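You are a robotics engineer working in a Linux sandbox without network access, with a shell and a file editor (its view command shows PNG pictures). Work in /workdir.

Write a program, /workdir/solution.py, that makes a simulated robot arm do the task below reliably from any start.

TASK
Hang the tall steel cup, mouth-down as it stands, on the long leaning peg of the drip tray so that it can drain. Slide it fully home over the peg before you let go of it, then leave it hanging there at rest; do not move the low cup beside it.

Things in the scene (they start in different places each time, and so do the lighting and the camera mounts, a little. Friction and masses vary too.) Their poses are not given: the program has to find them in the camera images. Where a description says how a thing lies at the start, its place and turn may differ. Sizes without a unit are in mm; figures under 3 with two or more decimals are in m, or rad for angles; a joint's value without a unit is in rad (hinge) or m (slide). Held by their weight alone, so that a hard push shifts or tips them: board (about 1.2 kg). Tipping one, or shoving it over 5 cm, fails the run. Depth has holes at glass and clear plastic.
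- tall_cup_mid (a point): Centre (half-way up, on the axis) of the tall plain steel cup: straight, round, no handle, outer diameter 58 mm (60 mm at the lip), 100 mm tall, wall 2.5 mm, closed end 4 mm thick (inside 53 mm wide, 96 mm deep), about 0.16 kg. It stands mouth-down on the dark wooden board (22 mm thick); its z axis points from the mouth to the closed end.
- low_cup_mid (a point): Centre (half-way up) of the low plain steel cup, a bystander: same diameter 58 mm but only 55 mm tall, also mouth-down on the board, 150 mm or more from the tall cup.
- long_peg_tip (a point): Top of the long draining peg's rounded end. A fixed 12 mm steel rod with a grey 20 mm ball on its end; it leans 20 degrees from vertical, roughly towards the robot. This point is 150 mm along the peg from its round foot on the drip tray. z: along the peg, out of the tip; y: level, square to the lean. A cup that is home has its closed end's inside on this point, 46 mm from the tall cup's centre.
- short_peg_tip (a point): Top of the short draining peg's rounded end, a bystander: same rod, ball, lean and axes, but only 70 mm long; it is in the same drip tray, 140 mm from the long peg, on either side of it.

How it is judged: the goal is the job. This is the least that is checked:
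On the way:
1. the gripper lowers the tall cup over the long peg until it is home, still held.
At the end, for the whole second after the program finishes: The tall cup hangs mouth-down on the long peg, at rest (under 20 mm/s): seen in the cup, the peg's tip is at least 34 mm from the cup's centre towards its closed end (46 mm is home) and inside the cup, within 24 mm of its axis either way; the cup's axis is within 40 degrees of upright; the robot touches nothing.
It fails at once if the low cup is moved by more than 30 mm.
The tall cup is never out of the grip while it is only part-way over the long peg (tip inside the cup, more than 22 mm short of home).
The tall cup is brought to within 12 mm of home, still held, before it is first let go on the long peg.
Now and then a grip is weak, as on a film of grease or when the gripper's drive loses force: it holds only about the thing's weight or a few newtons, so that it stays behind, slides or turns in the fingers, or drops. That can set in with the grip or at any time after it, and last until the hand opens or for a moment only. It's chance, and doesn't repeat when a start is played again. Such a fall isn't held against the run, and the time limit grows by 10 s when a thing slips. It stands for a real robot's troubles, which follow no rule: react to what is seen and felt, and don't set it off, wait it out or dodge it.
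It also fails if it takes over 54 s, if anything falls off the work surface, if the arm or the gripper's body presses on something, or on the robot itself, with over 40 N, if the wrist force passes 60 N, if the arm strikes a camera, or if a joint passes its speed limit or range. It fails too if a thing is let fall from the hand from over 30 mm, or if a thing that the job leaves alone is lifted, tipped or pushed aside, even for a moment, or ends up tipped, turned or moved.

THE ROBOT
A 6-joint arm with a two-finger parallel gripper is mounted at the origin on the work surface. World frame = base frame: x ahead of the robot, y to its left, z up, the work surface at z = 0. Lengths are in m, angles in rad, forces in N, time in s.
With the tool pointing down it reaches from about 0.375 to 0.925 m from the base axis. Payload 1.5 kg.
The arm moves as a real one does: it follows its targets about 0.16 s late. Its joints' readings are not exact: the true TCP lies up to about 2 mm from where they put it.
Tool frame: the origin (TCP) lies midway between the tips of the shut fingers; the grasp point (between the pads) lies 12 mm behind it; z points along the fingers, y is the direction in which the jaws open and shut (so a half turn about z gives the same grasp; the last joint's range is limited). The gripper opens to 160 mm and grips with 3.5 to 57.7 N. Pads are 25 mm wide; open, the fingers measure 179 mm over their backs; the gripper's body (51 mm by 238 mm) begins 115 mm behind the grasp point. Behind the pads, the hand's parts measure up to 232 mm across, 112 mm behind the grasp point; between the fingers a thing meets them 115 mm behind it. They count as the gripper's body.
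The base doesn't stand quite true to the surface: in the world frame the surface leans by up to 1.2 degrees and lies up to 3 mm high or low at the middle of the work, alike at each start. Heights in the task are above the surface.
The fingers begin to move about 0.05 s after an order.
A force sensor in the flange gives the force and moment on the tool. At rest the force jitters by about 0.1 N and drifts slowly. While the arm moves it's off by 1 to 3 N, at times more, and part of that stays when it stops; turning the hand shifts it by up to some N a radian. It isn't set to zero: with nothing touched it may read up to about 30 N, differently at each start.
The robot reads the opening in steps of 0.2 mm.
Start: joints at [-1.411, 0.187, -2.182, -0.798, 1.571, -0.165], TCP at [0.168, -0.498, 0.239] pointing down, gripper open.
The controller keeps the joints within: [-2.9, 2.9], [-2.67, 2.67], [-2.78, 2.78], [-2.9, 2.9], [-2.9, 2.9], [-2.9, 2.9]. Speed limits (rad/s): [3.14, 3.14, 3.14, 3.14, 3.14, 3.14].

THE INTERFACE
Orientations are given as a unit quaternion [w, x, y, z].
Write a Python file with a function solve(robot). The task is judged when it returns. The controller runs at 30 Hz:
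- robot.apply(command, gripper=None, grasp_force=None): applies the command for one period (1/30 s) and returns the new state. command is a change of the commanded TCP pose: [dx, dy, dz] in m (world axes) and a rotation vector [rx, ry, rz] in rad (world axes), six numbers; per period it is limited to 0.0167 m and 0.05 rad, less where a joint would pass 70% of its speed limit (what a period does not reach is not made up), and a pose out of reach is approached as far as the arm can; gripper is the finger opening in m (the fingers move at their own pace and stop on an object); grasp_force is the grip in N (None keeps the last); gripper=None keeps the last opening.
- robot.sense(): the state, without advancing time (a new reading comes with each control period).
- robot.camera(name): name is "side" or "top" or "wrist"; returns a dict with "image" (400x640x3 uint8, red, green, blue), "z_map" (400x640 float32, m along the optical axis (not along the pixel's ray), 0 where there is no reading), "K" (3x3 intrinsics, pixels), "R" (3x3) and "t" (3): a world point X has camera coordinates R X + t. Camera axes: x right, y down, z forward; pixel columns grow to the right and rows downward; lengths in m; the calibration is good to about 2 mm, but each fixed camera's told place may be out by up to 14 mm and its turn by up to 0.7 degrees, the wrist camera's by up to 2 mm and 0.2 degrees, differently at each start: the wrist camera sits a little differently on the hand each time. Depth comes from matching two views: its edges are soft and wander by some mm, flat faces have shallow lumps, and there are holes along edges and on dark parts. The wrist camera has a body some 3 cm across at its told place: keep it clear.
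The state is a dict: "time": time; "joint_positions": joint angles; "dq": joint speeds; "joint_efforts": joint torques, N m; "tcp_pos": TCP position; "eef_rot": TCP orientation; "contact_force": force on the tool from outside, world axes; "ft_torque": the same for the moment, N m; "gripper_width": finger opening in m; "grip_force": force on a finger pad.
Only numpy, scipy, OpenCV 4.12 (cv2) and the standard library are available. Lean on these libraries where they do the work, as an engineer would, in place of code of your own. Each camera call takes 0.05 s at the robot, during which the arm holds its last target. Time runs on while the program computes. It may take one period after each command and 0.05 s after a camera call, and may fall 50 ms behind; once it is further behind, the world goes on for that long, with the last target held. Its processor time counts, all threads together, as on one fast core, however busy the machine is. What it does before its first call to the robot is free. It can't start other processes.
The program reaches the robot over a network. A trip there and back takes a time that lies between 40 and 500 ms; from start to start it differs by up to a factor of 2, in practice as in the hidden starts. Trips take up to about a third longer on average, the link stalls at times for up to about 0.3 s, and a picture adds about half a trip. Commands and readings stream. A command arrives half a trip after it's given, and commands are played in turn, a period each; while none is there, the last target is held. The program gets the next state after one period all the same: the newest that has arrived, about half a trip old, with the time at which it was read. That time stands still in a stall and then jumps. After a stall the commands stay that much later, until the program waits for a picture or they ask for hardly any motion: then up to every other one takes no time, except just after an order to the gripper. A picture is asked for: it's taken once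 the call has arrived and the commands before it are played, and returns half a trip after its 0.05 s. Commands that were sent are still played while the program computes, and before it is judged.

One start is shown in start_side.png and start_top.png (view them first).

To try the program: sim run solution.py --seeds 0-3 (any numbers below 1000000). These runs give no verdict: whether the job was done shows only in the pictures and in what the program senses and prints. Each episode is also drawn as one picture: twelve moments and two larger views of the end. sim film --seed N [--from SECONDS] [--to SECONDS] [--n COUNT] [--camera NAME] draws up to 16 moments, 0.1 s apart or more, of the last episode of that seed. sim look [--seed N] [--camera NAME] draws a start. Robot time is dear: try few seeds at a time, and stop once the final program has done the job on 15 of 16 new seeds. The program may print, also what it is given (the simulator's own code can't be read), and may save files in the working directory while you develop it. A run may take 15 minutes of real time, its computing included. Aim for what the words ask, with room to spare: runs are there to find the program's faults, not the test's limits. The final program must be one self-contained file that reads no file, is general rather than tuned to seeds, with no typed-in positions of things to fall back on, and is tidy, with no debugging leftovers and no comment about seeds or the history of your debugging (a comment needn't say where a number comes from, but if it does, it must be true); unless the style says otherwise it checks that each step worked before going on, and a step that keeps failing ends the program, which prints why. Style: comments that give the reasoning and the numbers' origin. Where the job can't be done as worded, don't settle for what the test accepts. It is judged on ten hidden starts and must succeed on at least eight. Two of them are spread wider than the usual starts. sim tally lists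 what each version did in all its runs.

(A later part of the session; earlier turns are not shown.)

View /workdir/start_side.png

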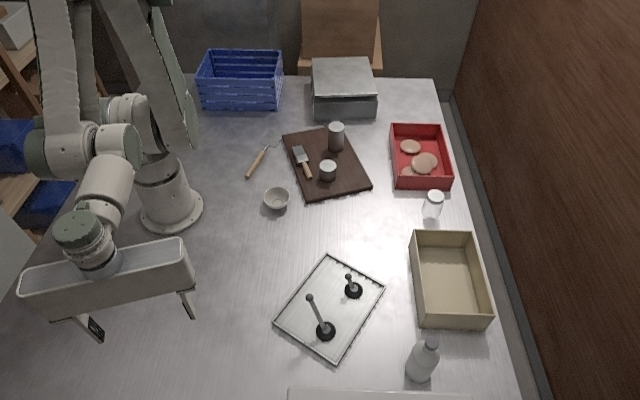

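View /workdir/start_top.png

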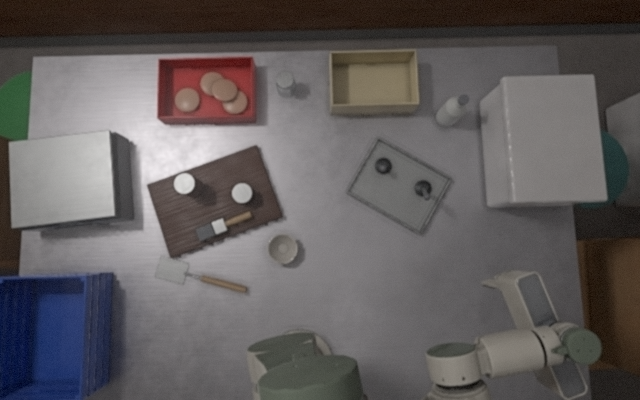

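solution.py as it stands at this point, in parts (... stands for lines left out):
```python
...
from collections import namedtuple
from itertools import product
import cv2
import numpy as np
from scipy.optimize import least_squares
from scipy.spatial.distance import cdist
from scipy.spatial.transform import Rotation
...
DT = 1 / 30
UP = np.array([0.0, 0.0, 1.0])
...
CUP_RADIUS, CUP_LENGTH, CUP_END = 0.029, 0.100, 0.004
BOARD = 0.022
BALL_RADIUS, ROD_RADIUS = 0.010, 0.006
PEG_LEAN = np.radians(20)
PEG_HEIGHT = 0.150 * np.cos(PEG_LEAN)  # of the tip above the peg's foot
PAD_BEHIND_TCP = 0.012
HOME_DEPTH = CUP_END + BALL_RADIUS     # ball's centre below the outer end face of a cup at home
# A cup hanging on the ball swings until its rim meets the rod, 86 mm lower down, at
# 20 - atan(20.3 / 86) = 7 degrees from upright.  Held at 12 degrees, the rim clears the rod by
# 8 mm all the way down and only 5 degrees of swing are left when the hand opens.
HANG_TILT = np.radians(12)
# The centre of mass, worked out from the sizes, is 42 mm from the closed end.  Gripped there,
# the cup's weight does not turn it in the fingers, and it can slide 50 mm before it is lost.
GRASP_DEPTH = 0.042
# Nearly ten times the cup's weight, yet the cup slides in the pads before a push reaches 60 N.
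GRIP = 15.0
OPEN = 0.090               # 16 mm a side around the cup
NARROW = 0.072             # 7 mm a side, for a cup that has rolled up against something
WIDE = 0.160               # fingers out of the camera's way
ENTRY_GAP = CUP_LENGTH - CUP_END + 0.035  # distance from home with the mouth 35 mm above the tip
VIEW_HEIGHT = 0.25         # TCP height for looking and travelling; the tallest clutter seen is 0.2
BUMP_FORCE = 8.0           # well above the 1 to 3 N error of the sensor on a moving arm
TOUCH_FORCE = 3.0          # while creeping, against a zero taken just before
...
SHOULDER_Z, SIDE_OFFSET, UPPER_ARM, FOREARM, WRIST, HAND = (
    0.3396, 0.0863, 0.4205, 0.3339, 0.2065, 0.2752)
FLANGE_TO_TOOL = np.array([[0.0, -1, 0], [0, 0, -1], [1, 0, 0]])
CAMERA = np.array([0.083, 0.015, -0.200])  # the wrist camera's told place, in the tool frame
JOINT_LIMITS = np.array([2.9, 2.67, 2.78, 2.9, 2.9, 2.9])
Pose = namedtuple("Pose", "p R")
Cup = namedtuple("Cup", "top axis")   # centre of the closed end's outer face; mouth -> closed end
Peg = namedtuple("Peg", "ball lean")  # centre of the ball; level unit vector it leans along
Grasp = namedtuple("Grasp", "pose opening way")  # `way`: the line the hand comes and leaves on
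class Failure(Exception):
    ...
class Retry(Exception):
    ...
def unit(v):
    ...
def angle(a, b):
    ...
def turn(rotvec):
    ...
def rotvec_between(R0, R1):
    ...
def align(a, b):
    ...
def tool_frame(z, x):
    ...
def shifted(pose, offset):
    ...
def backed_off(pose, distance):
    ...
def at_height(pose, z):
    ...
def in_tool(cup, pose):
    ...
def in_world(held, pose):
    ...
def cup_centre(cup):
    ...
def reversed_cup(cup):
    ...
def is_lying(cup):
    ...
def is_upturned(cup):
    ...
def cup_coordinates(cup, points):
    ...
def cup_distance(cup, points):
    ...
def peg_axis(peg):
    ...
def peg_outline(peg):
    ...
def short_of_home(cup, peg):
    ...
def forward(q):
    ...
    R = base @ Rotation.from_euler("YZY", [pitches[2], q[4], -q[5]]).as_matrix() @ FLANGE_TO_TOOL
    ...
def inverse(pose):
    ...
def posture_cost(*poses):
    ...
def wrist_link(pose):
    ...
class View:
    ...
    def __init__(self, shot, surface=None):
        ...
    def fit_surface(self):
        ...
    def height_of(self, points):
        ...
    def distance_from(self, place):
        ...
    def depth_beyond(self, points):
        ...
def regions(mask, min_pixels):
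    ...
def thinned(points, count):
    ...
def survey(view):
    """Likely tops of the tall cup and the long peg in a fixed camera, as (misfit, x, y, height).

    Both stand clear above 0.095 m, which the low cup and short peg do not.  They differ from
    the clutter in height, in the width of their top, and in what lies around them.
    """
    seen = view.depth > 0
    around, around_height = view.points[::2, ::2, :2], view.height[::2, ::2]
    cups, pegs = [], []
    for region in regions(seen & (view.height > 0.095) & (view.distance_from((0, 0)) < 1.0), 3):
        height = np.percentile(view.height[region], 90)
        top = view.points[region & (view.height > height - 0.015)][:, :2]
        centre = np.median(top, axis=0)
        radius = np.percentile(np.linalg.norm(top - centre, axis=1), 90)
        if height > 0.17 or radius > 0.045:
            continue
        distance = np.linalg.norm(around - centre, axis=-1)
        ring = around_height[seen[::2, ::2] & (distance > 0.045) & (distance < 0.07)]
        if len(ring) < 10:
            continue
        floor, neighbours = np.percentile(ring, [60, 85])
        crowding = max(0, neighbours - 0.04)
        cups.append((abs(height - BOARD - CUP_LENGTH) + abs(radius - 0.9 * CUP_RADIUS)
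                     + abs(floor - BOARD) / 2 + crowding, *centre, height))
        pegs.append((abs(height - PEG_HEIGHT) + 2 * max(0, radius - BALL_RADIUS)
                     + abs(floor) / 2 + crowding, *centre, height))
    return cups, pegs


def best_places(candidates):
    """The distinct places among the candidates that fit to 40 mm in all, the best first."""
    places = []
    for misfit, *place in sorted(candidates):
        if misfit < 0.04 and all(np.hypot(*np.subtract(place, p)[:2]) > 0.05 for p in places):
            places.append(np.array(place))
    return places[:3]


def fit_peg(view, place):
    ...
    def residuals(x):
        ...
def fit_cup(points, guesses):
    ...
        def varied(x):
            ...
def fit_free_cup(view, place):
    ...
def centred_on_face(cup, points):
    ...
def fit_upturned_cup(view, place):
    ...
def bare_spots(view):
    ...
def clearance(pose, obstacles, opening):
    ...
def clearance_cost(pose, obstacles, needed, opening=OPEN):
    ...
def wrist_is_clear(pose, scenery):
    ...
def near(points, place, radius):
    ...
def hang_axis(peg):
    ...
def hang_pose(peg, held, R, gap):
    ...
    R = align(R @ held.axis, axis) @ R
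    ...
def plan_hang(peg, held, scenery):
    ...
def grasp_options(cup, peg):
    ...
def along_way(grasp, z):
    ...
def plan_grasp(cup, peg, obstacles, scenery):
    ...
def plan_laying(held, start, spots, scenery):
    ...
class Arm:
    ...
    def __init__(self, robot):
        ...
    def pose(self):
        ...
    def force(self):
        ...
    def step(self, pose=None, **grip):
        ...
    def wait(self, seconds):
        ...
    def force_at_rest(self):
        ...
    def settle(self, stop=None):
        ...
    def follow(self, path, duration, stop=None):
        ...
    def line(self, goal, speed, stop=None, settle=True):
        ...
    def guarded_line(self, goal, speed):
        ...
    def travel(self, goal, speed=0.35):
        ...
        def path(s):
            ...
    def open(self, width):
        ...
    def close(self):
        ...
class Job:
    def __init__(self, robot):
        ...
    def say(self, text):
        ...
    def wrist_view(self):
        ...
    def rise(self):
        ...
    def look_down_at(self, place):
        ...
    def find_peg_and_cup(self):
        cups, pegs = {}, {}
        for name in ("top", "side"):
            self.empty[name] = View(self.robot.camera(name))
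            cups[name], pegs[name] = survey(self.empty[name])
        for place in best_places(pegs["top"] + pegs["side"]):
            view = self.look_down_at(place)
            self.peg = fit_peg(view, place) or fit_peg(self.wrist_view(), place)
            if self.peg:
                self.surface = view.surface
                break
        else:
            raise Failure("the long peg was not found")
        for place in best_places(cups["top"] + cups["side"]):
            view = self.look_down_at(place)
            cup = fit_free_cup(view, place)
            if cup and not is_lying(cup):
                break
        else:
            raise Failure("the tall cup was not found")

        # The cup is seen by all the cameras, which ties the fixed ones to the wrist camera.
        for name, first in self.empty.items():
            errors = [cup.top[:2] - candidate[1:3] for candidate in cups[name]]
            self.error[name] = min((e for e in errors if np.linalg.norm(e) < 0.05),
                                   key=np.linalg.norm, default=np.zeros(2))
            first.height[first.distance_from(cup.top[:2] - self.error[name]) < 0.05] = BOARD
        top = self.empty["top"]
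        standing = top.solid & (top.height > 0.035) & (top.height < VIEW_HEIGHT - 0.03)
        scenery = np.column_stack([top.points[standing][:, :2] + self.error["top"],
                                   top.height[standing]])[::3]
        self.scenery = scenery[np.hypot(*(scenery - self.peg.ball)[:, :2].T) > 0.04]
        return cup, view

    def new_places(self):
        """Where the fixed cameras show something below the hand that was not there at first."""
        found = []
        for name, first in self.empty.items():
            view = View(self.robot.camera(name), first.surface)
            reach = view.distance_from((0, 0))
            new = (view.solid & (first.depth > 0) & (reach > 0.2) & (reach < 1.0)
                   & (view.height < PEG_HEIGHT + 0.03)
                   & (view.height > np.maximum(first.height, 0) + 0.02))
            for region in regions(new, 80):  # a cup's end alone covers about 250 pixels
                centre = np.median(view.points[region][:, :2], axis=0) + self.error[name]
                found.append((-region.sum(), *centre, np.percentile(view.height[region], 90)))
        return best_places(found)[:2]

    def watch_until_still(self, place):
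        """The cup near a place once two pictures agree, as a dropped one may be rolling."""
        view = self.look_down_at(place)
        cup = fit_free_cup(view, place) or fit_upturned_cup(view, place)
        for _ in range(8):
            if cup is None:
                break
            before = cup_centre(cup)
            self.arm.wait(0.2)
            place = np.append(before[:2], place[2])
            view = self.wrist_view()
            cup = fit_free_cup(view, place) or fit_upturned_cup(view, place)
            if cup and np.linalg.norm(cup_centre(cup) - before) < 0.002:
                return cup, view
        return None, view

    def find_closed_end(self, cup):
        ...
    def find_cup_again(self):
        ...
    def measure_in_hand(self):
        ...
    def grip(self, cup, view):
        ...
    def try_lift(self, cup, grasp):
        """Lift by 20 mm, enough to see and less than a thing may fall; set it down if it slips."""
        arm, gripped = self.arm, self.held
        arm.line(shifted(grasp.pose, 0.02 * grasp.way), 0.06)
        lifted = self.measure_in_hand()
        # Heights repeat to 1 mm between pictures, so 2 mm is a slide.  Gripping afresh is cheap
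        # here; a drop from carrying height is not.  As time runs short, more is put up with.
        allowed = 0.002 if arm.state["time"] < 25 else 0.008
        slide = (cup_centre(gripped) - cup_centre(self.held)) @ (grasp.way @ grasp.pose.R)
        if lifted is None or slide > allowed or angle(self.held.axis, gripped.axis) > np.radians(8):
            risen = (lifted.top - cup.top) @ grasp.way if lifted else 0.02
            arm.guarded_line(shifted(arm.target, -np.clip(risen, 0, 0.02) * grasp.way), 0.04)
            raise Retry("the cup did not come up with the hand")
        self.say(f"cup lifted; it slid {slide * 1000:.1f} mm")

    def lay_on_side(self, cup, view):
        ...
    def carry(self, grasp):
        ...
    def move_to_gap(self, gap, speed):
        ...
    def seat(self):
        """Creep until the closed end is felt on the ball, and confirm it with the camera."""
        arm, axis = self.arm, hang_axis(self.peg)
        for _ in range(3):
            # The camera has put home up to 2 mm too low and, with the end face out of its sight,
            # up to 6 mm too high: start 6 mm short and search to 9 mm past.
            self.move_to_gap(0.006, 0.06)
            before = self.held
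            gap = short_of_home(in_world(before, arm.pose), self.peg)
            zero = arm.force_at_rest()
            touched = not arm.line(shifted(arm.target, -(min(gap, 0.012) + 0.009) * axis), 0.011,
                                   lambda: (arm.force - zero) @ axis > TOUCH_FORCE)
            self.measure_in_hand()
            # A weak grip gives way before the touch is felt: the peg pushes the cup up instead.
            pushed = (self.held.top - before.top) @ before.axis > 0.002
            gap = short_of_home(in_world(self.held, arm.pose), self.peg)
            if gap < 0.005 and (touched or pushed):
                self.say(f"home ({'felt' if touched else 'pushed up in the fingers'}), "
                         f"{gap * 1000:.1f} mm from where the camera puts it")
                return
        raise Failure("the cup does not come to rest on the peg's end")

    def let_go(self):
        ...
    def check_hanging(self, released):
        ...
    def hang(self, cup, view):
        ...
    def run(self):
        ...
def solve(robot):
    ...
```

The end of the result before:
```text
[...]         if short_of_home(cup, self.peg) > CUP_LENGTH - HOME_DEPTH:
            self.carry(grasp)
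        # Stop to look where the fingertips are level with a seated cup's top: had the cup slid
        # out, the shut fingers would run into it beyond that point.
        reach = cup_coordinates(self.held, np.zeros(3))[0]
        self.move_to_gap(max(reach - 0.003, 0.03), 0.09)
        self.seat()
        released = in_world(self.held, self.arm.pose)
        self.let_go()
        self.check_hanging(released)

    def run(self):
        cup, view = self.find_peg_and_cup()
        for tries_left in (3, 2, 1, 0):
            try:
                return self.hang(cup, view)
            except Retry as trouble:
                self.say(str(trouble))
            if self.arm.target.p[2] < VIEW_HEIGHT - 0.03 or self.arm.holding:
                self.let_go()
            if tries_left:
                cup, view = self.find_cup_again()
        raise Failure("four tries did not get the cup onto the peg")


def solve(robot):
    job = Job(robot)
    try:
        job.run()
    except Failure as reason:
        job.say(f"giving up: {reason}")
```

```bash
cd /workdir; python3 - <<'E'
exec(open('ed.py').read())
between("            # The camera has put home","            self.move_to_gap(0.006",'''            # Measured against touch, the camera puts home from 1 mm too low to, when it cannot
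            # see the end face, 6 mm too high: start 6 mm short and search to 9 mm past.
''')
between("        # Heights repeat to 1 mm","        allowed =",'''        # Heights repeat to about 1 mm, so 2 mm is a slide.  Gripping afresh is cheap here; a
        # drop from carrying height is not.  With half the time gone, more is put up with.
''')
rep("# a cup's end alone covers about 250 pixels","# a cup's end alone covers 130 pixels or more")
rep("# Nearly ten times the cup's weight, yet the cup slides in the pads before a push reaches 60 N.","# Nearly ten times the cup's weight, yet even at a friction of 1.5 the cup slides in the pads\n# at 45 N, below the wrist's limit.")
rep('''    return cups, pegs
''','''    # The right things fit to within 10 mm; 40 mm leaves room for a poor picture.
    return [c for c in cups if c[0] < 0.04], [p for p in pegs if p[0] < 0.04]
''')
rep('''"""The distinct places among the candidates that fit to 40 mm in all, the best first."""''','''"""Up to three distinct places from (rank, x, y, height) candidates, lowest rank first."""''')
rep("for misfit, *place in sorted(candidates):\n        if misfit < 0.04 and all(","for _, *place in sorted(candidates):\n        if all(")
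save()
E
grep -n "^def \|^class " solution.py | awk '{print $2}' | cut -d'(' -f1 | sort | uniq -d; python3 -c "
from solution import *
import pickle,glob
S,C=pickle.load(open(sorted(glob.glob('d/r*'))[-1],'rb'));v=View(C[0][1]);P=v.points
print(np.percentile(v.height[v.solid&(P[...,0]>.5)&(P[...,0]<.7)&(P[...,1]<-.58)&(P[...,1]>-.8)],[50,99]))"; sed -n '1,/^class Arm/p' solution.py
```

```text
[0.19327477 0.1960713 ]
"""Hang the tall steel cup, mouth-down, on the long leaning peg.

The fixed cameras (good to a few cm) only say where to look; every pose that is acted on is
fitted to the wrist camera's depth.  The cup is measured again in the hand after each move, so
a slip is seen and allowed for.  It is let go only when it is home on the peg.
"""
from collections import namedtuple
from itertools import product

import cv2
import numpy as np
from scipy.optimize import least_squares
from scipy.spatial.distance import cdist
from scipy.spatial.transform import Rotation

cv2.setNumThreads(1)  # processor time is charged for all threads together

DT = 1 / 30
UP = np.array([0.0, 0.0, 1.0])

# Sizes from the task description.
CUP_RADIUS, CUP_LENGTH, CUP_END = 0.029, 0.100, 0.004
BOARD = 0.022
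BALL_RADIUS, ROD_RADIUS = 0.010, 0.006
PEG_LEAN = np.radians(20)
PEG_HEIGHT = 0.150 * np.cos(PEG_LEAN)  # of the tip above the peg's foot
PAD_BEHIND_TCP = 0.012
HOME_DEPTH = CUP_END + BALL_RADIUS     # ball's centre below the outer end face of a cup at home

# A cup hanging on the ball swings until its rim meets the rod, 86 mm lower down, at
# 20 - atan(20.3 / 86) = 7 degrees from upright.  Held at 12 degrees, the rim clears the rod by
# 8 mm all the way down and only 5 degrees of swing are left when the hand opens.
HANG_TILT = np.radians(12)
# The centre of mass, worked out from the sizes, is 42 mm from the closed end.  Gripped there,
# the cup's weight does not turn it in the fingers, and it can slide 50 mm before it is lost.
GRASP_DEPTH = 0.042
# Nearly ten times the cup's weight, yet even at a friction of 1.5 the cup slides in the pads
# at 45 N, below the wrist's limit.
GRIP = 15.0
OPEN = 0.090               # 16 mm a side around the cup
NARROW = 0.072             # 7 mm a side, for a cup that has rolled up against something
WIDE = 0.160               # fingers out of the camera's way
ENTRY_GAP = CUP_LENGTH - CUP_END + 0.035  # distance from home with the mouth 35 mm above the tip
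VIEW_HEIGHT = 0.25         # TCP height for looking and travelling; the tallest clutter seen is 0.2
BUMP_FORCE = 8.0           # well above the 1 to 3 N error of the sensor on a moving arm
TOUCH_FORCE = 3.0          # while creeping, against a zero taken just before

# Link lengths, fitted to the robot's own joint and TCP readings.
SHOULDER_Z, SIDE_OFFSET, UPPER_ARM, FOREARM, WRIST, HAND = (
    0.3396, 0.0863, 0.4205, 0.3339, 0.2065, 0.2752)
FLANGE_TO_TOOL = np.array([[0.0, -1, 0], [0, 0, -1], [1, 0, 0]])
CAMERA = np.array([0.083, 0.015, -0.200])  # the wrist camera's told place, in the tool frame
JOINT_LIMITS = np.array([2.9, 2.67, 2.78, 2.9, 2.9, 2.9])

Pose = namedtuple("Pose", "p R")
Cup = namedtuple("Cup", "top axis")   # centre of the closed end's outer face; mouth -> closed end
Peg = namedtuple("Peg", "ball lean")  # centre of the ball; level unit vector it leans along
Grasp = namedtuple("Grasp", "pose opening way")  # `way`: the line the hand comes and leaves on


class Failure(Exception):
    """A step cannot be done: the program ends and says why."""


class Retry(Exception):
    """The cup is not where it should be: find it and pick it up afresh."""


# ------------------------------------------------------------------------------------ geometry

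def unit(v):
    return v / np.linalg.norm(v)


def angle(a, b):
    return np.arccos(np.clip(a @ b, -1, 1))


def turn(rotvec):
    return Rotation.from_rotvec(rotvec).as_matrix()


def rotvec_between(R0, R1):
    return Rotation.from_matrix(R1 @ R0.T).as_rotvec()


def align(a, b):
    """The smallest rotation that takes direction a to direction b."""
    return Rotation.align_vectors([b], [a])[0].as_matrix()


def tool_frame(z, x):
    """Orientation with the fingers along z and the camera's side as near to x as can be."""
    y = unit(np.cross(z, x))
    return np.column_stack([np.cross(y, z), y, z])


def shifted(pose, offset):
    return Pose(pose.p + offset, pose.R)


def backed_off(pose, distance):
    return shifted(pose, -distance * pose.R[:, 2])


def at_height(pose, z):
    return shifted(pose, (z - pose.p[2]) * UP)


def in_tool(cup, pose):
    return Cup((cup.top - pose.p) @ pose.R, cup.axis @ pose.R)


def in_world(held, pose):
    return Cup(pose.p + pose.R @ held.top, pose.R @ held.axis)


def cup_centre(cup):
    return cup.top - CUP_LENGTH / 2 * cup.axis


def reversed_cup(cup):
    return Cup(cup.top - CUP_LENGTH * cup.axis, -cup.axis)


def is_lying(cup):
    return abs(cup.axis[2]) < 0.7


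def is_upturned(cup):
    return cup.axis[2] <= -0.7


def cup_coordinates(cup, points):
    """Depth below the closed end and distance from the axis."""
    d = points - cup.top
    depth = -d @ cup.axis
    return depth, np.linalg.norm(d + depth[..., None] * cup.axis, axis=-1)


def cup_distance(cup, points):
    """Signed distance to the cup taken as a solid cylinder."""
    depth, radius = cup_coordinates(cup, points)
    along, across = abs(depth - CUP_LENGTH / 2) - CUP_LENGTH / 2, radius - CUP_RADIUS
    return (np.hypot(np.maximum(along, 0), np.maximum(across, 0))
            + np.minimum(np.maximum(along, across), 0))


def peg_axis(peg):
    return np.cos(PEG_LEAN) * UP + np.sin(PEG_LEAN) * peg.lean


def peg_outline(peg):
    """Points on a tube as wide as the ball: depth shows too little of so thin a thing."""
    around = np.linspace(0, 2 * np.pi, 8, endpoint=False)
    ring = np.column_stack([np.cos(around), np.sin(around)]) @ align(UP, peg_axis(peg))[:, :2].T
    spine = peg.ball - np.outer(np.arange(-BALL_RADIUS, 0.12, 0.007), peg_axis(peg))
    return (spine[:, None] + BALL_RADIUS * ring).reshape(-1, 3)


def short_of_home(cup, peg):
    """How far the cup has yet to go down the peg; infinite if the ball is not in line with it."""
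    depth, radius = cup_coordinates(cup, peg.ball)
    return depth - HOME_DEPTH if radius < CUP_RADIUS - 0.007 and depth > 0 else np.inf


# ---------------------------------------------------------------------------------- kinematics

def forward(q):
    base = turn(q[0] * UP)
    pitches = np.cumsum([q[1], -q[2], q[3]])
    links = np.array([UPPER_ARM, FOREARM, WRIST])
    wrist = [links @ np.sin(pitches), SIDE_OFFSET, SHOULDER_Z + links @ np.cos(pitches)]
    R = base @ Rotation.from_euler("YZY", [pitches[2], q[4], -q[5]]).as_matrix() @ FLANGE_TO_TOOL
    return Pose(base @ wrist + HAND * R[:, 2], R)


def inverse(pose):
    """Joint angles on the elbow-up branch the arm starts on; None if out of reach."""
    wrist = pose.p - HAND * pose.R[:, 2]
    radius = np.hypot(*wrist[:2])
    if radius < 2 * SIDE_OFFSET:
        return None
    q1 = np.arctan2(wrist[1], wrist[0]) - np.arcsin(SIDE_OFFSET / radius)
    pitch, q5, roll = Rotation.from_matrix(
        turn(-q1 * UP) @ pose.R @ FLANGE_TO_TOOL.T).as_euler("YZY")
    x = np.sqrt(radius ** 2 - SIDE_OFFSET ** 2) - WRIST * np.sin(pitch)
    z = wrist[2] - SHOULDER_Z - WRIST * np.cos(pitch)
    cos_elbow = (x * x + z * z - UPPER_ARM ** 2 - FOREARM ** 2) / (2 * UPPER_ARM * FOREARM)
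    if abs(cos_elbow) > 1:
        return None
    bend = np.arccos(cos_elbow)
    q2 = np.arctan2(x, z) - np.arctan2(FOREARM * np.sin(bend), UPPER_ARM + FOREARM * cos_elbow)
    return np.array([q1, q2, -bend, pitch - q2 - bend, q5, -roll])


def posture_cost(*poses):
    """Infinite if a pose is unusable; otherwise it grows with a folded elbow or twisted wrist."""
    cost = 0.0
    for pose in poses:
        q = inverse(pose)
        if q is None or np.any(abs(q) > JOINT_LIMITS - 0.1):
            return np.inf
        # Keep away from the elbow's and wrist's singular poses, and the hand off the forearm.
        if q[2] > -0.4 or np.sin(q[4]) < 0.4 or abs(q[3]) > 1.9:
            return np.inf
        cost = max(cost, 8 * max(0, -q[2] - 2.4) + 0.15 * abs(q[5]))
    return cost


def wrist_link(pose):
    """Three points along the link between the forearm and the hand."""
    q = inverse(pose)
    link = turn(q[0] * UP) @ turn([0, q[1] - q[2] + q[3], 0]) @ (WRIST * UP)
    return pose.p - HAND * pose.R[:, 2] - np.outer([0, 0.5, 1], link)


# ---------------------------------------------------------------------------------- perception

class View:
    """One depth picture as world points, with their heights above the work surface."""

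    def __init__(self, shot, surface=None):
        self.K, self.R, self.t = shot["K"], shot["R"], shot["t"]
        self.depth = z = cv2.medianBlur(shot["z_map"], 3)
        v, u = np.indices(z.shape, dtype=np.float32)
        rays = np.dstack([(u - self.K[0, 2]) / self.K[0, 0], (v - self.K[1, 2]) / self.K[1, 1],
                          np.ones_like(z)])
        self.points = (rays * z[..., None] - self.t) @ self.R
        # Soft edges leave points hanging in the air: `solid` drops slopes steeper than about
        # 70 degrees (6 pixel widths of depth over 2 pixels), which also cuts things apart.
        near, far = cv2.erode(z, None), cv2.dilate(z, None)
        self.solid = (near > 0) & (far - near < 6 * z / self.K[0, 0])
        self.surface = self.fit_surface() if surface is None else surface
        self.height = self.height_of(self.points)

    def fit_surface(self):
        """Plane z = a x + b y + c through the bare table, by trimming ever more tightly."""
        points = self.points[::6, ::6][self.depth[::6, ::6] > 0]
        points = points[(abs(points[:, 2]) < 0.06) & (np.hypot(*points[:, :2].T) < 1.0)]
        if len(points) < 100:
            raise Failure("the work surface is not in view")
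        A = np.column_stack([points[:, :2], np.ones(len(points))])
        plane = np.array([0, 0, np.percentile(points[:, 2], 35)])
        for tolerance in (0.015, 0.010, 0.007, 0.005, 0.005):
            keep = abs(A @ plane - points[:, 2]) < tolerance
            plane = np.linalg.lstsq(A[keep], points[keep, 2], rcond=None)[0]
        return plane

    def height_of(self, points):
        return points[..., 2] - points[..., :2] @ self.surface[:2] - self.surface[2]

    def distance_from(self, place):
        return np.hypot(self.points[..., 0] - place[0], self.points[..., 1] - place[1])

    def depth_beyond(self, points):
        """How far behind each point the camera saw something (infinite at a hole)."""
        local = points @ self.R.T + self.t
        pixels = local @ self.K.T
        u, v = np.rint(pixels[:, :2] / pixels[:, 2:]).astype(int).T
        seen = self.depth[v.clip(0, self.depth.shape[0] - 1), u.clip(0, self.depth.shape[1] - 1)]
        return np.where(seen > 0, seen - local[:, 2], np.inf)


def regions(mask, min_pixels):
    """Connected regions of a mask, the largest first."""
    _, labels, stats, _ = cv2.connectedComponentsWithStats(mask.astype(np.uint8))
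    areas = stats[1:, cv2.CC_STAT_AREA]
    return [labels == i + 1 for i in np.argsort(-areas) if areas[i] >= min_pixels]


def thinned(points, count):
    return points[::max(1, len(points) // count)]


def survey(view):
    """Likely tops of the tall cup and the long peg in a fixed camera, as (misfit, x, y, height).

    Both stand clear above 0.095 m, which the low cup and short peg do not.  They differ from
    the clutter in height, in the width of their top, and in what lies around them.
    """
    seen = view.depth > 0
    around, around_height = view.points[::2, ::2, :2], view.height[::2, ::2]
    cups, pegs = [], []
    for region in regions(seen & (view.height > 0.095) & (view.distance_from((0, 0)) < 1.0), 3):
        height = np.percentile(view.height[region], 90)
        top = view.points[region & (view.height > height - 0.015)][:, :2]
        centre = np.median(top, axis=0)
        radius = np.percentile(np.linalg.norm(top - centre, axis=1), 90)
        if height > 0.17 or radius > 0.045:
            continue
        distance = np.linalg.norm(around - centre, axis=-1)
        ring = around_height[seen[::2, ::2] & (distance > 0.045) & (distance < 0.07)]
        if len(ring) < 10:
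            continue
        floor, neighbours = np.percentile(ring, [60, 85])
        crowding = max(0, neighbours - 0.04)
        cups.append((abs(height - BOARD - CUP_LENGTH) + abs(radius - 0.9 * CUP_RADIUS)
                     + abs(floor - BOARD) / 2 + crowding, *centre, height))
        pegs.append((abs(height - PEG_HEIGHT) + 2 * max(0, radius - BALL_RADIUS)
                     + abs(floor) / 2 + crowding, *centre, height))
    # The right things fit to within 10 mm; 40 mm leaves room for a poor picture.
    return [c for c in cups if c[0] < 0.04], [p for p in pegs if p[0] < 0.04]


def best_places(candidates):
    """Up to three distinct places from (rank, x, y, height) candidates, lowest rank first."""
    places = []
    for _, *place in sorted(candidates):
        if all(np.hypot(*np.subtract(place, p)[:2]) > 0.05 for p in places):
            places.append(np.array(place))
    return places[:3]


def fit_peg(view, place):
    """Fit a ball on a rod near `place`; None unless it has the long peg's height and lean."""
    mask = (view.solid & (view.distance_from(place) < 0.09)
            & (view.height > 0.04) & (view.height < PEG_HEIGHT + 0.025))
    high = regions(mask & (view.height > PEG_HEIGHT - 0.012), 20)
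    if not high:
        return None
    ball = min((view.points[r].mean(axis=0) for r in high),
               key=lambda c: np.hypot(*(c - place)[:2])) - 0.008 * UP
    points = view.points[mask & (view.distance_from(ball) < 0.05)]
    rod = points[points[:, 2] < ball[2] - 0.02]
    if len(rod) < 30:
        return None

    def residuals(x):
        axis, d = unit(np.append(x[3:], 1)), points - x[:3]
        to_rod = np.linalg.norm(d - np.outer(np.minimum(d @ axis, 0), axis), axis=1)
        return np.minimum(np.linalg.norm(d, axis=1) - BALL_RADIUS, to_rod - ROD_RADIUS)

    rise = ball - np.median(rod, axis=0)
    fit = least_squares(residuals, np.append(ball, rise[:2] / rise[2]), loss="soft_l1",
                        f_scale=0.001, x_scale=[0.01] * 3 + [0.1] * 2, max_nfev=30)
    lean = np.arctan(np.hypot(*fit.x[3:]))
    if np.median(abs(fit.fun)) > 0.0015 or abs(lean - PEG_LEAN) > np.radians(6):
        return None
    return Peg(fit.x[:3], unit(np.append(fit.x[3:], 0)))


def fit_cup(points, guesses):
    """Fit the cup's cylinder, trying the guesses in turn; None unless it explains the points."""
    if len(points) < 300:
        return None
    points = thinned(points, 600)
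    best, best_share = None, 0.7
    for guess in guesses:
        sideways = align(UP, guess.axis)[:, :2]

        def varied(x):
            return Cup(guess.top + x[:3], unit(guess.axis + sideways @ x[3:]))

        # The faint pull towards the guess holds any direction that the points leave free.
        fit = least_squares(lambda x: np.append(cup_distance(varied(x), points), 0.01 * x[:3]),
                            np.zeros(5), loss="soft_l1", f_scale=0.001,
                            x_scale=[0.01] * 3 + [0.2] * 2, max_nfev=25)
        share = np.mean(abs(fit.fun) < 0.0015)
        if share > best_share:
            best, best_share = varied(fit.x), share
        if best_share > 0.95:
            break
    return best


def fit_free_cup(view, place):
    """The standing, hanging or lying cup whose highest part is near (x, y, height).

    A lying cup looks the same either way round from above: its axis may point either way.
    """
    mask = (view.solid & (view.distance_from(place) < 0.10)
            & (view.height > max(place[2] - 0.04, 0.03)) & (view.height < place[2] + 0.025))
    parts = [view.points[r] for r in regions(mask, 300)]
    for points in sorted(parts, key=lambda part: np.hypot(*(part.mean(axis=0) - place)[:2]))[:2]:
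        middle = points.mean(axis=0)
        if np.hypot(*(middle - place)[:2]) > 0.06:
            break
        longest, _, normal = np.linalg.svd(points - middle, full_matrices=False)[2]
        normal = normal * np.sign(normal[2])
        guesses = [Cup(middle, normal),
                   Cup(middle - 0.8 * CUP_RADIUS * normal + CUP_LENGTH / 2 * longest, longest)]
        if np.ptp(points @ longest) > 0.085:  # only a lying cup shows that much length
            guesses.reverse()
        cup = fit_cup(points, guesses)
        if cup and is_lying(cup):
            return cup
        # The closed end of a tall cup on its mouth is 0.1 m up at least; the low cup's is not.
        if cup and cup.axis[2] > 0 and view.height_of(cup.top) > 0.095:
            return centred_on_face(cup, points)
    return None


def centred_on_face(cup, points):
    """From above hardly any wall is seen, so the end face's outline places the cup better."""
    across = align(UP, cup.axis)[:, :2]
    face = (points[abs(cup_coordinates(cup, points)[0]) < 0.002] - cup.top) @ across
    if len(face) < 100:
        return cup
    centre_mm, radius_mm = cv2.minEnclosingCircle((1000 * face).astype(np.float32))
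    if abs(radius_mm / 1000 - CUP_RADIUS) > 0.003:
        return cup
    return Cup(cup.top + across @ centre_mm / 1000, cup.axis)


def fit_upturned_cup(view, place):
    """A cup standing mouth-up near `place`: a ring of its size, 0.1 m up, with nothing inside."""
    seen = view.depth > 0
    close = seen & (view.distance_from(place) < 0.07) & (view.height < BOARD + CUP_LENGTH + 0.01)
    for support in (BOARD, 0.0):
        # The thin rim is smeared downwards in the depth picture: take its top 15 mm.
        rim = view.points[close & (abs(view.height - support - CUP_LENGTH + 0.005) < 0.01)]
        if len(rim) < 60:
            continue
        fit = least_squares(lambda c: np.hypot(*(rim[:, :2] - c).T) - CUP_RADIUS + 0.001,
                            rim[:, :2].mean(axis=0), loss="soft_l1", f_scale=0.002)
        mouth = np.append(fit.x, 0)
        mouth[2] = support + CUP_LENGTH - view.height_of(mouth)
        if np.median(abs(fit.fun)) < 0.0025 and view.depth_beyond(mouth[None])[0] > 0.03:
            return Cup(mouth - CUP_LENGTH * UP, -UP)
    return None


def bare_spots(view):
    """Places in a fixed camera's view with 0.075 m of bare table all round, not too near the base."""
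    bare = (view.depth > 0) & (abs(cv2.blur(view.height, (3, 3))) < 0.008)
    room = cv2.distanceTransform(cv2.medianBlur(bare.astype(np.uint8), 3), cv2.DIST_L2, 3)
    roomy = (room * view.depth / view.K[0, 0] > 0.075) & (view.distance_from((0, 0)) > 0.4)
    return view.points[::10, ::10][roomy[::10, ::10]]


# ------------------------------------------------------------------------------------ planning

def clearance(pose, obstacles, opening):
    """Least distance from the hand to the obstacle points."""
    # Boxes (centre, half sizes) in the tool frame, mirrored in y: a finger, the gripper's body,
    # and the wrist camera.
    boxes = np.array([[[0, opening / 2 + 0.005, -0.064], [0.0125, 0.005, 0.064]],
                      [[0, 0, -0.21], [0.026, 0.119, 0.086]],
                      [CAMERA, [0.02, 0.02, 0.02]]])
    local = (obstacles - pose.p) @ pose.R
    local[:, 1] = abs(local[:, 1])
    outside = np.maximum(abs(local[:, None] - boxes[:, 0]) - boxes[:, 1], 0)
    return np.sqrt((outside ** 2).sum(axis=-1).min(initial=1.0))


def clearance_cost(pose, obstacles, needed, opening=OPEN):
    """Infinite with less room than needed, nothing with 20 mm to spare."""
    room = clearance(pose, obstacles, opening)
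    return np.inf if room < needed else 60 * max(0, needed + 0.02 - room)


def wrist_is_clear(pose, scenery):
    """The wrist link's thickness is not given: 0.1 m about its middle is a generous guess."""
    link = wrist_link(pose)
    return link[:, 2].min() > 0.14 and cdist(link, scenery).min(initial=1.0) > 0.1


def near(points, place, radius):
    return points[np.hypot(*(points - place)[:, :2].T) < radius]


def hang_axis(peg):
    return np.cos(HANG_TILT) * UP + np.sin(HANG_TILT) * peg.lean


def hang_pose(peg, held, R, gap):
    """The pose nearest to orientation R that puts the held cup `gap` short of home."""
    axis = hang_axis(peg)
    R = align(R @ held.axis, axis) @ R
    return Pose(peg.ball + (HOME_DEPTH + gap) * axis - R @ held.top, R)


def plan_hang(peg, held, scenery):
    """The cup is round, so its spin on the peg is free: (cost, orientation) of the best one."""
    obstacles = near(scenery, peg.ball, 0.35)
    level = tool_frame(-UP, peg.ball)
    first = hang_pose(peg, held, level, 0).R
    best = (np.inf, first)
    for spin in np.radians(np.arange(-180, 180, 15)):
        home = hang_pose(peg, held, turn(spin * hang_axis(peg)) @ first, 0)
        cost = posture_cost(home, shifted(home, ENTRY_GAP * hang_axis(peg)),
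                            backed_off(home, 0.12)) + 0.5 * angle(home.R[:, 2], -UP)
        if cost < best[0]:
            cost += clearance_cost(home, obstacles, 0.015)
        if cost < best[0] and wrist_is_clear(home, scenery):
            best = (cost, home.R)
    return best


def grasp_options(cup, peg):
    """Grasps across the cup's diameter, as (penalty, pitch, grasp).

    The fingers may be pitched against the cup's axis.  A small pitch keeps the elbow from
    folding up at a near peg; a large one takes a lying cup so that it can be turned mouth-down.
    A lying cup has usually rolled up against something, so its grasp may also be moved along
    it, rolled about it, or made shallower.
    """
    if is_lying(cup):
        jaw = unit(np.cross(UP, cup.axis))
        spins = [flip + roll for flip in (0, 180) for roll in (0, 15, -15, 30, -30)]
        pitches = [sign * p for p in (50, 60, 70, 80, 90) for sign in (1, -1)]
        spots = list(product((GRASP_DEPTH, 0.025, 0.058, 0.072), (0, 0.007)))
        opening, way = NARROW, UP
        if np.hypot(*(cup_centre(cup) - peg.ball)[:2]) < 0.09:  # the peg may overhang it
            way = peg_axis(peg)
    else:
        jaw = unit(np.cross(cup.top, cup.axis))
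        spins, pitches, spots = range(-180, 180, 20), (0, -12, -24, 12), [(GRASP_DEPTH, 0)]
        opening, way = OPEN, cup.axis
        if is_upturned(cup):  # 44 degrees off vertical now, 46 the other way once it is laid down
            pitches, spots, way = (136, -136), [(CUP_LENGTH - GRASP_DEPTH, 0)], UP
    for spin, pitch in product(spins, pitches):
        y = turn(np.radians(spin) * cup.axis) @ jaw
        z = turn(np.radians(pitch) * y) @ -cup.axis
        tilt = angle(z, -UP)
        if tilt > np.radians(46):
            continue
        R = tool_frame(z, np.cross(y, z))
        raised = -unit(z - (z @ cup.axis) * cup.axis) if is_lying(cup) else np.zeros(3)
        for depth, shallower in spots:
            p = cup.top - depth * cup.axis + shallower * raised + PAD_BEHIND_TCP * z
            penalty = 0.3 * tilt + 10 * abs(depth - GRASP_DEPTH) + 50 * shallower
            yield penalty, pitch, Grasp(Pose(p, R), opening, way)


def along_way(grasp, z):
    """The pose at height z on the way to or from a grasp."""
    return shifted(grasp.pose, (z - grasp.pose.p[2]) / grasp.way[2] * grasp.way)


def plan_grasp(cup, peg, obstacles, scenery):
    """The best clear grasp that also leaves a way to hang the cup."""
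    obstacles = near(obstacles, cup.top, 0.3)
    best_cost, best, hang_costs = np.inf, None, {}
    for cost, pitch, grasp in sorted(grasp_options(cup, peg), key=lambda option: option[0]):
        pose = grasp.pose
        if pitch not in hang_costs:
            hang_costs[pitch] = (0 if is_upturned(cup)
                                 else plan_hang(peg, in_tool(cup, pose), scenery)[0])
        cost += hang_costs[pitch]
        if cost < best_cost:
            cost += posture_cost(pose, along_way(grasp, VIEW_HEIGHT))
        tightest = 0.0
        for rise in np.arange(0, 0.14, 0.02):
            if cost + tightest < best_cost:  # the arm tracks less closely while it is moving
                tightest = max(tightest, clearance_cost(shifted(pose, rise * grasp.way), obstacles,
                                                        0.005 if rise else 0.003, grasp.opening))
        if cost + tightest < best_cost and wrist_is_clear(pose, scenery):
            best_cost, best = cost + tightest, grasp
    if best is None:
        raise Failure("no clear grasp in reach from which the cup can be hung")
    return best


def plan_laying(held, start, spots, scenery):
    """The pose, at one of the bare spots, that puts the held cup on its side."""
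    on_side = align(held.axis, np.array([np.sign(held.axis[0]), 0.0, 0.0]))
    options = []
    for spot in sorted(spots, key=lambda p: np.linalg.norm(p - start.p))[:40:2]:
        for heading in np.radians(np.arange(-180, 180, 45)):
            R = tool_frame(-UP, turn(heading * UP) @ spot) @ on_side
            pose = Pose(spot + (CUP_RADIUS + 0.003) * UP - R @ cup_centre(held), R)
            # It is then taken from its other end, with the hand leaning the other way.
            regrasp = Pose(pose.p, R @ on_side.T @ on_side.T)
            cost = posture_cost(pose, regrasp, at_height(pose, VIEW_HEIGHT))
            if cost < np.inf:
                options.append((cost + 0.5 * abs(inverse(pose) - inverse(start)).max(),
                                pose, regrasp))
    for _, *poses in sorted(options, key=lambda option: option[0]):
        if all(clearance(p, scenery, OPEN) > 0.02 and wrist_is_clear(p, scenery) for p in poses):
            return poses[0]
    raise Failure("no bare place in reach to lay the upturned cup down")


# -------------------------------------------------------------------------------------- motion

class Arm:
```

```bash
cd /workdir; python3 - <<'E'
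exec(open('ed.py').read())
rep('"""Places in a fixed camera\'s view with 0.075 m of bare table all round, not too near the base."""','"""Places in a fixed camera\'s view with 75 mm of bare table all round, away from the base."""')
rep("view.height_of(cup.top) > 0.095","view.height_of(cup.top) > 0.092")
rep("0.1 m up at least; the low cup's is not.","0.1 m up at least; the low cup's 0.077.")
rep('''            cup = fit_free_cup(view, place)
            if cup and not is_lying''','''            cup = fit_free_cup(view, place) or fit_free_cup(self.wrist_view(), place)
            if cup and not is_lying''')
rep("        near, far = cv2.erode(z, None), cv2.dilate(z, None)\n        self.solid = (near > 0) & (far - near <","        least, most = cv2.erode(z, None), cv2.dilate(z, None)\n        self.solid = (least > 0) & (most - least <")
save()
E
sim run solution.py --seeds 1000-1007 | grep -v -e printed
```

```text
seed 1000: ran (24.27 s, 0.06 s of it while the program computed)
  peaks (forces smoothed over 0.04 s; joint_speed as a share of its limit): {'wrist_N': 12.67, 'joint_speed': 0.19}
     11.2 s  cup lifted; it slid -0.6 mm
     20.6 s  home (felt), 0.8 mm from where the camera puts it
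     22.9 s  hanging still, 7 degrees from upright, 0.3 mm from home, ball 1 mm off its axis
seed 1001: ran (24.12 s, 0.06 s of it while the program computed)
  peaks (forces smoothed over 0.04 s; joint_speed as a share of its limit): {'wrist_N': 17.34, 'joint_speed': 0.2}
     11.0 s  cup lifted; it slid -0.8 mm
     20.6 s  home (felt), 0.8 mm from where the camera puts it
     22.8 s  hanging still, 7 degrees from upright, 0.3 mm from home, ball 2 mm off its axis
seed 1002: ran (22.68 s)
  peaks (forces smoothed over 0.04 s; joint_speed as a share of its limit): {'wrist_N': 10.39, 'joint_speed': 0.32}
     10.4 s  cup lifted; it slid -0.8 mm
     18.9 s  home (felt), 0.4 mm from where the camera puts it
     21.3 s  hanging still, 7 degrees from upright, 0.0 mm from home, ball 3 mm off its axis
seed 1003: ran (23.78 s, 0.06 s of it while the program computed)
  peaks (forces smoothed over 0.04 s; joint_speed as a share of its limit): {'wrist_N': 12.9, 'joint_speed': 0.22}
     10.5 s  cup lifted; it slid -0.6 mm
     20.1 s  home (felt), 0.7 mm from where the camera puts it
     22.4 s  hanging still, 10 degrees from upright, 0.1 mm from home, ball 1 mm off its axis
seed 1004: ran (22.87 s, 0.07 s of it while the program computed)
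  peaks (forces smoothed over 0.04 s; joint_speed as a share of its limit): {'wrist_N': 20.79, 'joint_speed': 0.28}
     10.2 s  cup lifted; it slid -1.1 mm
     19.3 s  home (felt), 1.0 mm from where the camera puts it
     21.5 s  hanging still, 7 degrees from upright, 0.4 mm from home, ball 0 mm off its axis
seed 1005: ran (23.14 s, 0.08 s of it while the program computed)
  peaks (forces smoothed over 0.04 s; joint_speed as a share of its limit): {'wrist_N': 23.16, 'joint_speed': 0.24}
     10.1 s  cup lifted; it slid -0.0 mm
     19.6 s  home (felt), 0.5 mm from where the camera puts it
     21.8 s  hanging still, 8 degrees from upright, -0.1 mm from home, ball 3 mm off its axis
seed 1006: ran (22.78 s, 0.06 s of it while the program computed)
  peaks (forces smoothed over 0.04 s; joint_speed as a share of its limit): {'wrist_N': 16.74, 'joint_speed': 0.2}
     10.5 s  cup lifted; it slid 0.6 mm
     19.3 s  home (felt), -0.3 mm from where the camera puts it
     21.4 s  hanging still, 7 degrees from upright, -0.1 mm from home, ball 0 mm off its axis
seed 1007: ran (24.12 s, 0.07 s of it while the program computed)
  peaks (forces smoothed over 0.04 s; joint_speed as a share of its limit): {'wrist_N': 3.19, 'joint_speed': 0.42}
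     10.8 s  cup lifted; it slid 1.1 mm
     20.3 s  home (felt), 0.6 mm from where the camera puts it
     22.7 s  hanging still, 8 degrees from upright, -0.5 mm from home, ball 2 mm off its axis
seed 1000 drawn, picture: /workdir/pics/film_40_1000.png
seed 1001 drawn, picture: /workdir/pics/film_40_1001.png
seed 1002 drawn, picture: /workdir/pics/film_40_1002.png
seed 1003 drawn, picture: /workdir/pics/film_40_1003.png
seed 1004 drawn, picture: /workdir/pics/film_40_1004.png
seed 1005 drawn, picture: /workdir/pics/film_40_1005.png
seed 1006 drawn, picture: /workdir/pics/film_40_1006.png
seed 1007 drawn, picture: /workdir/pics/film_40_1007.png
8 run
```

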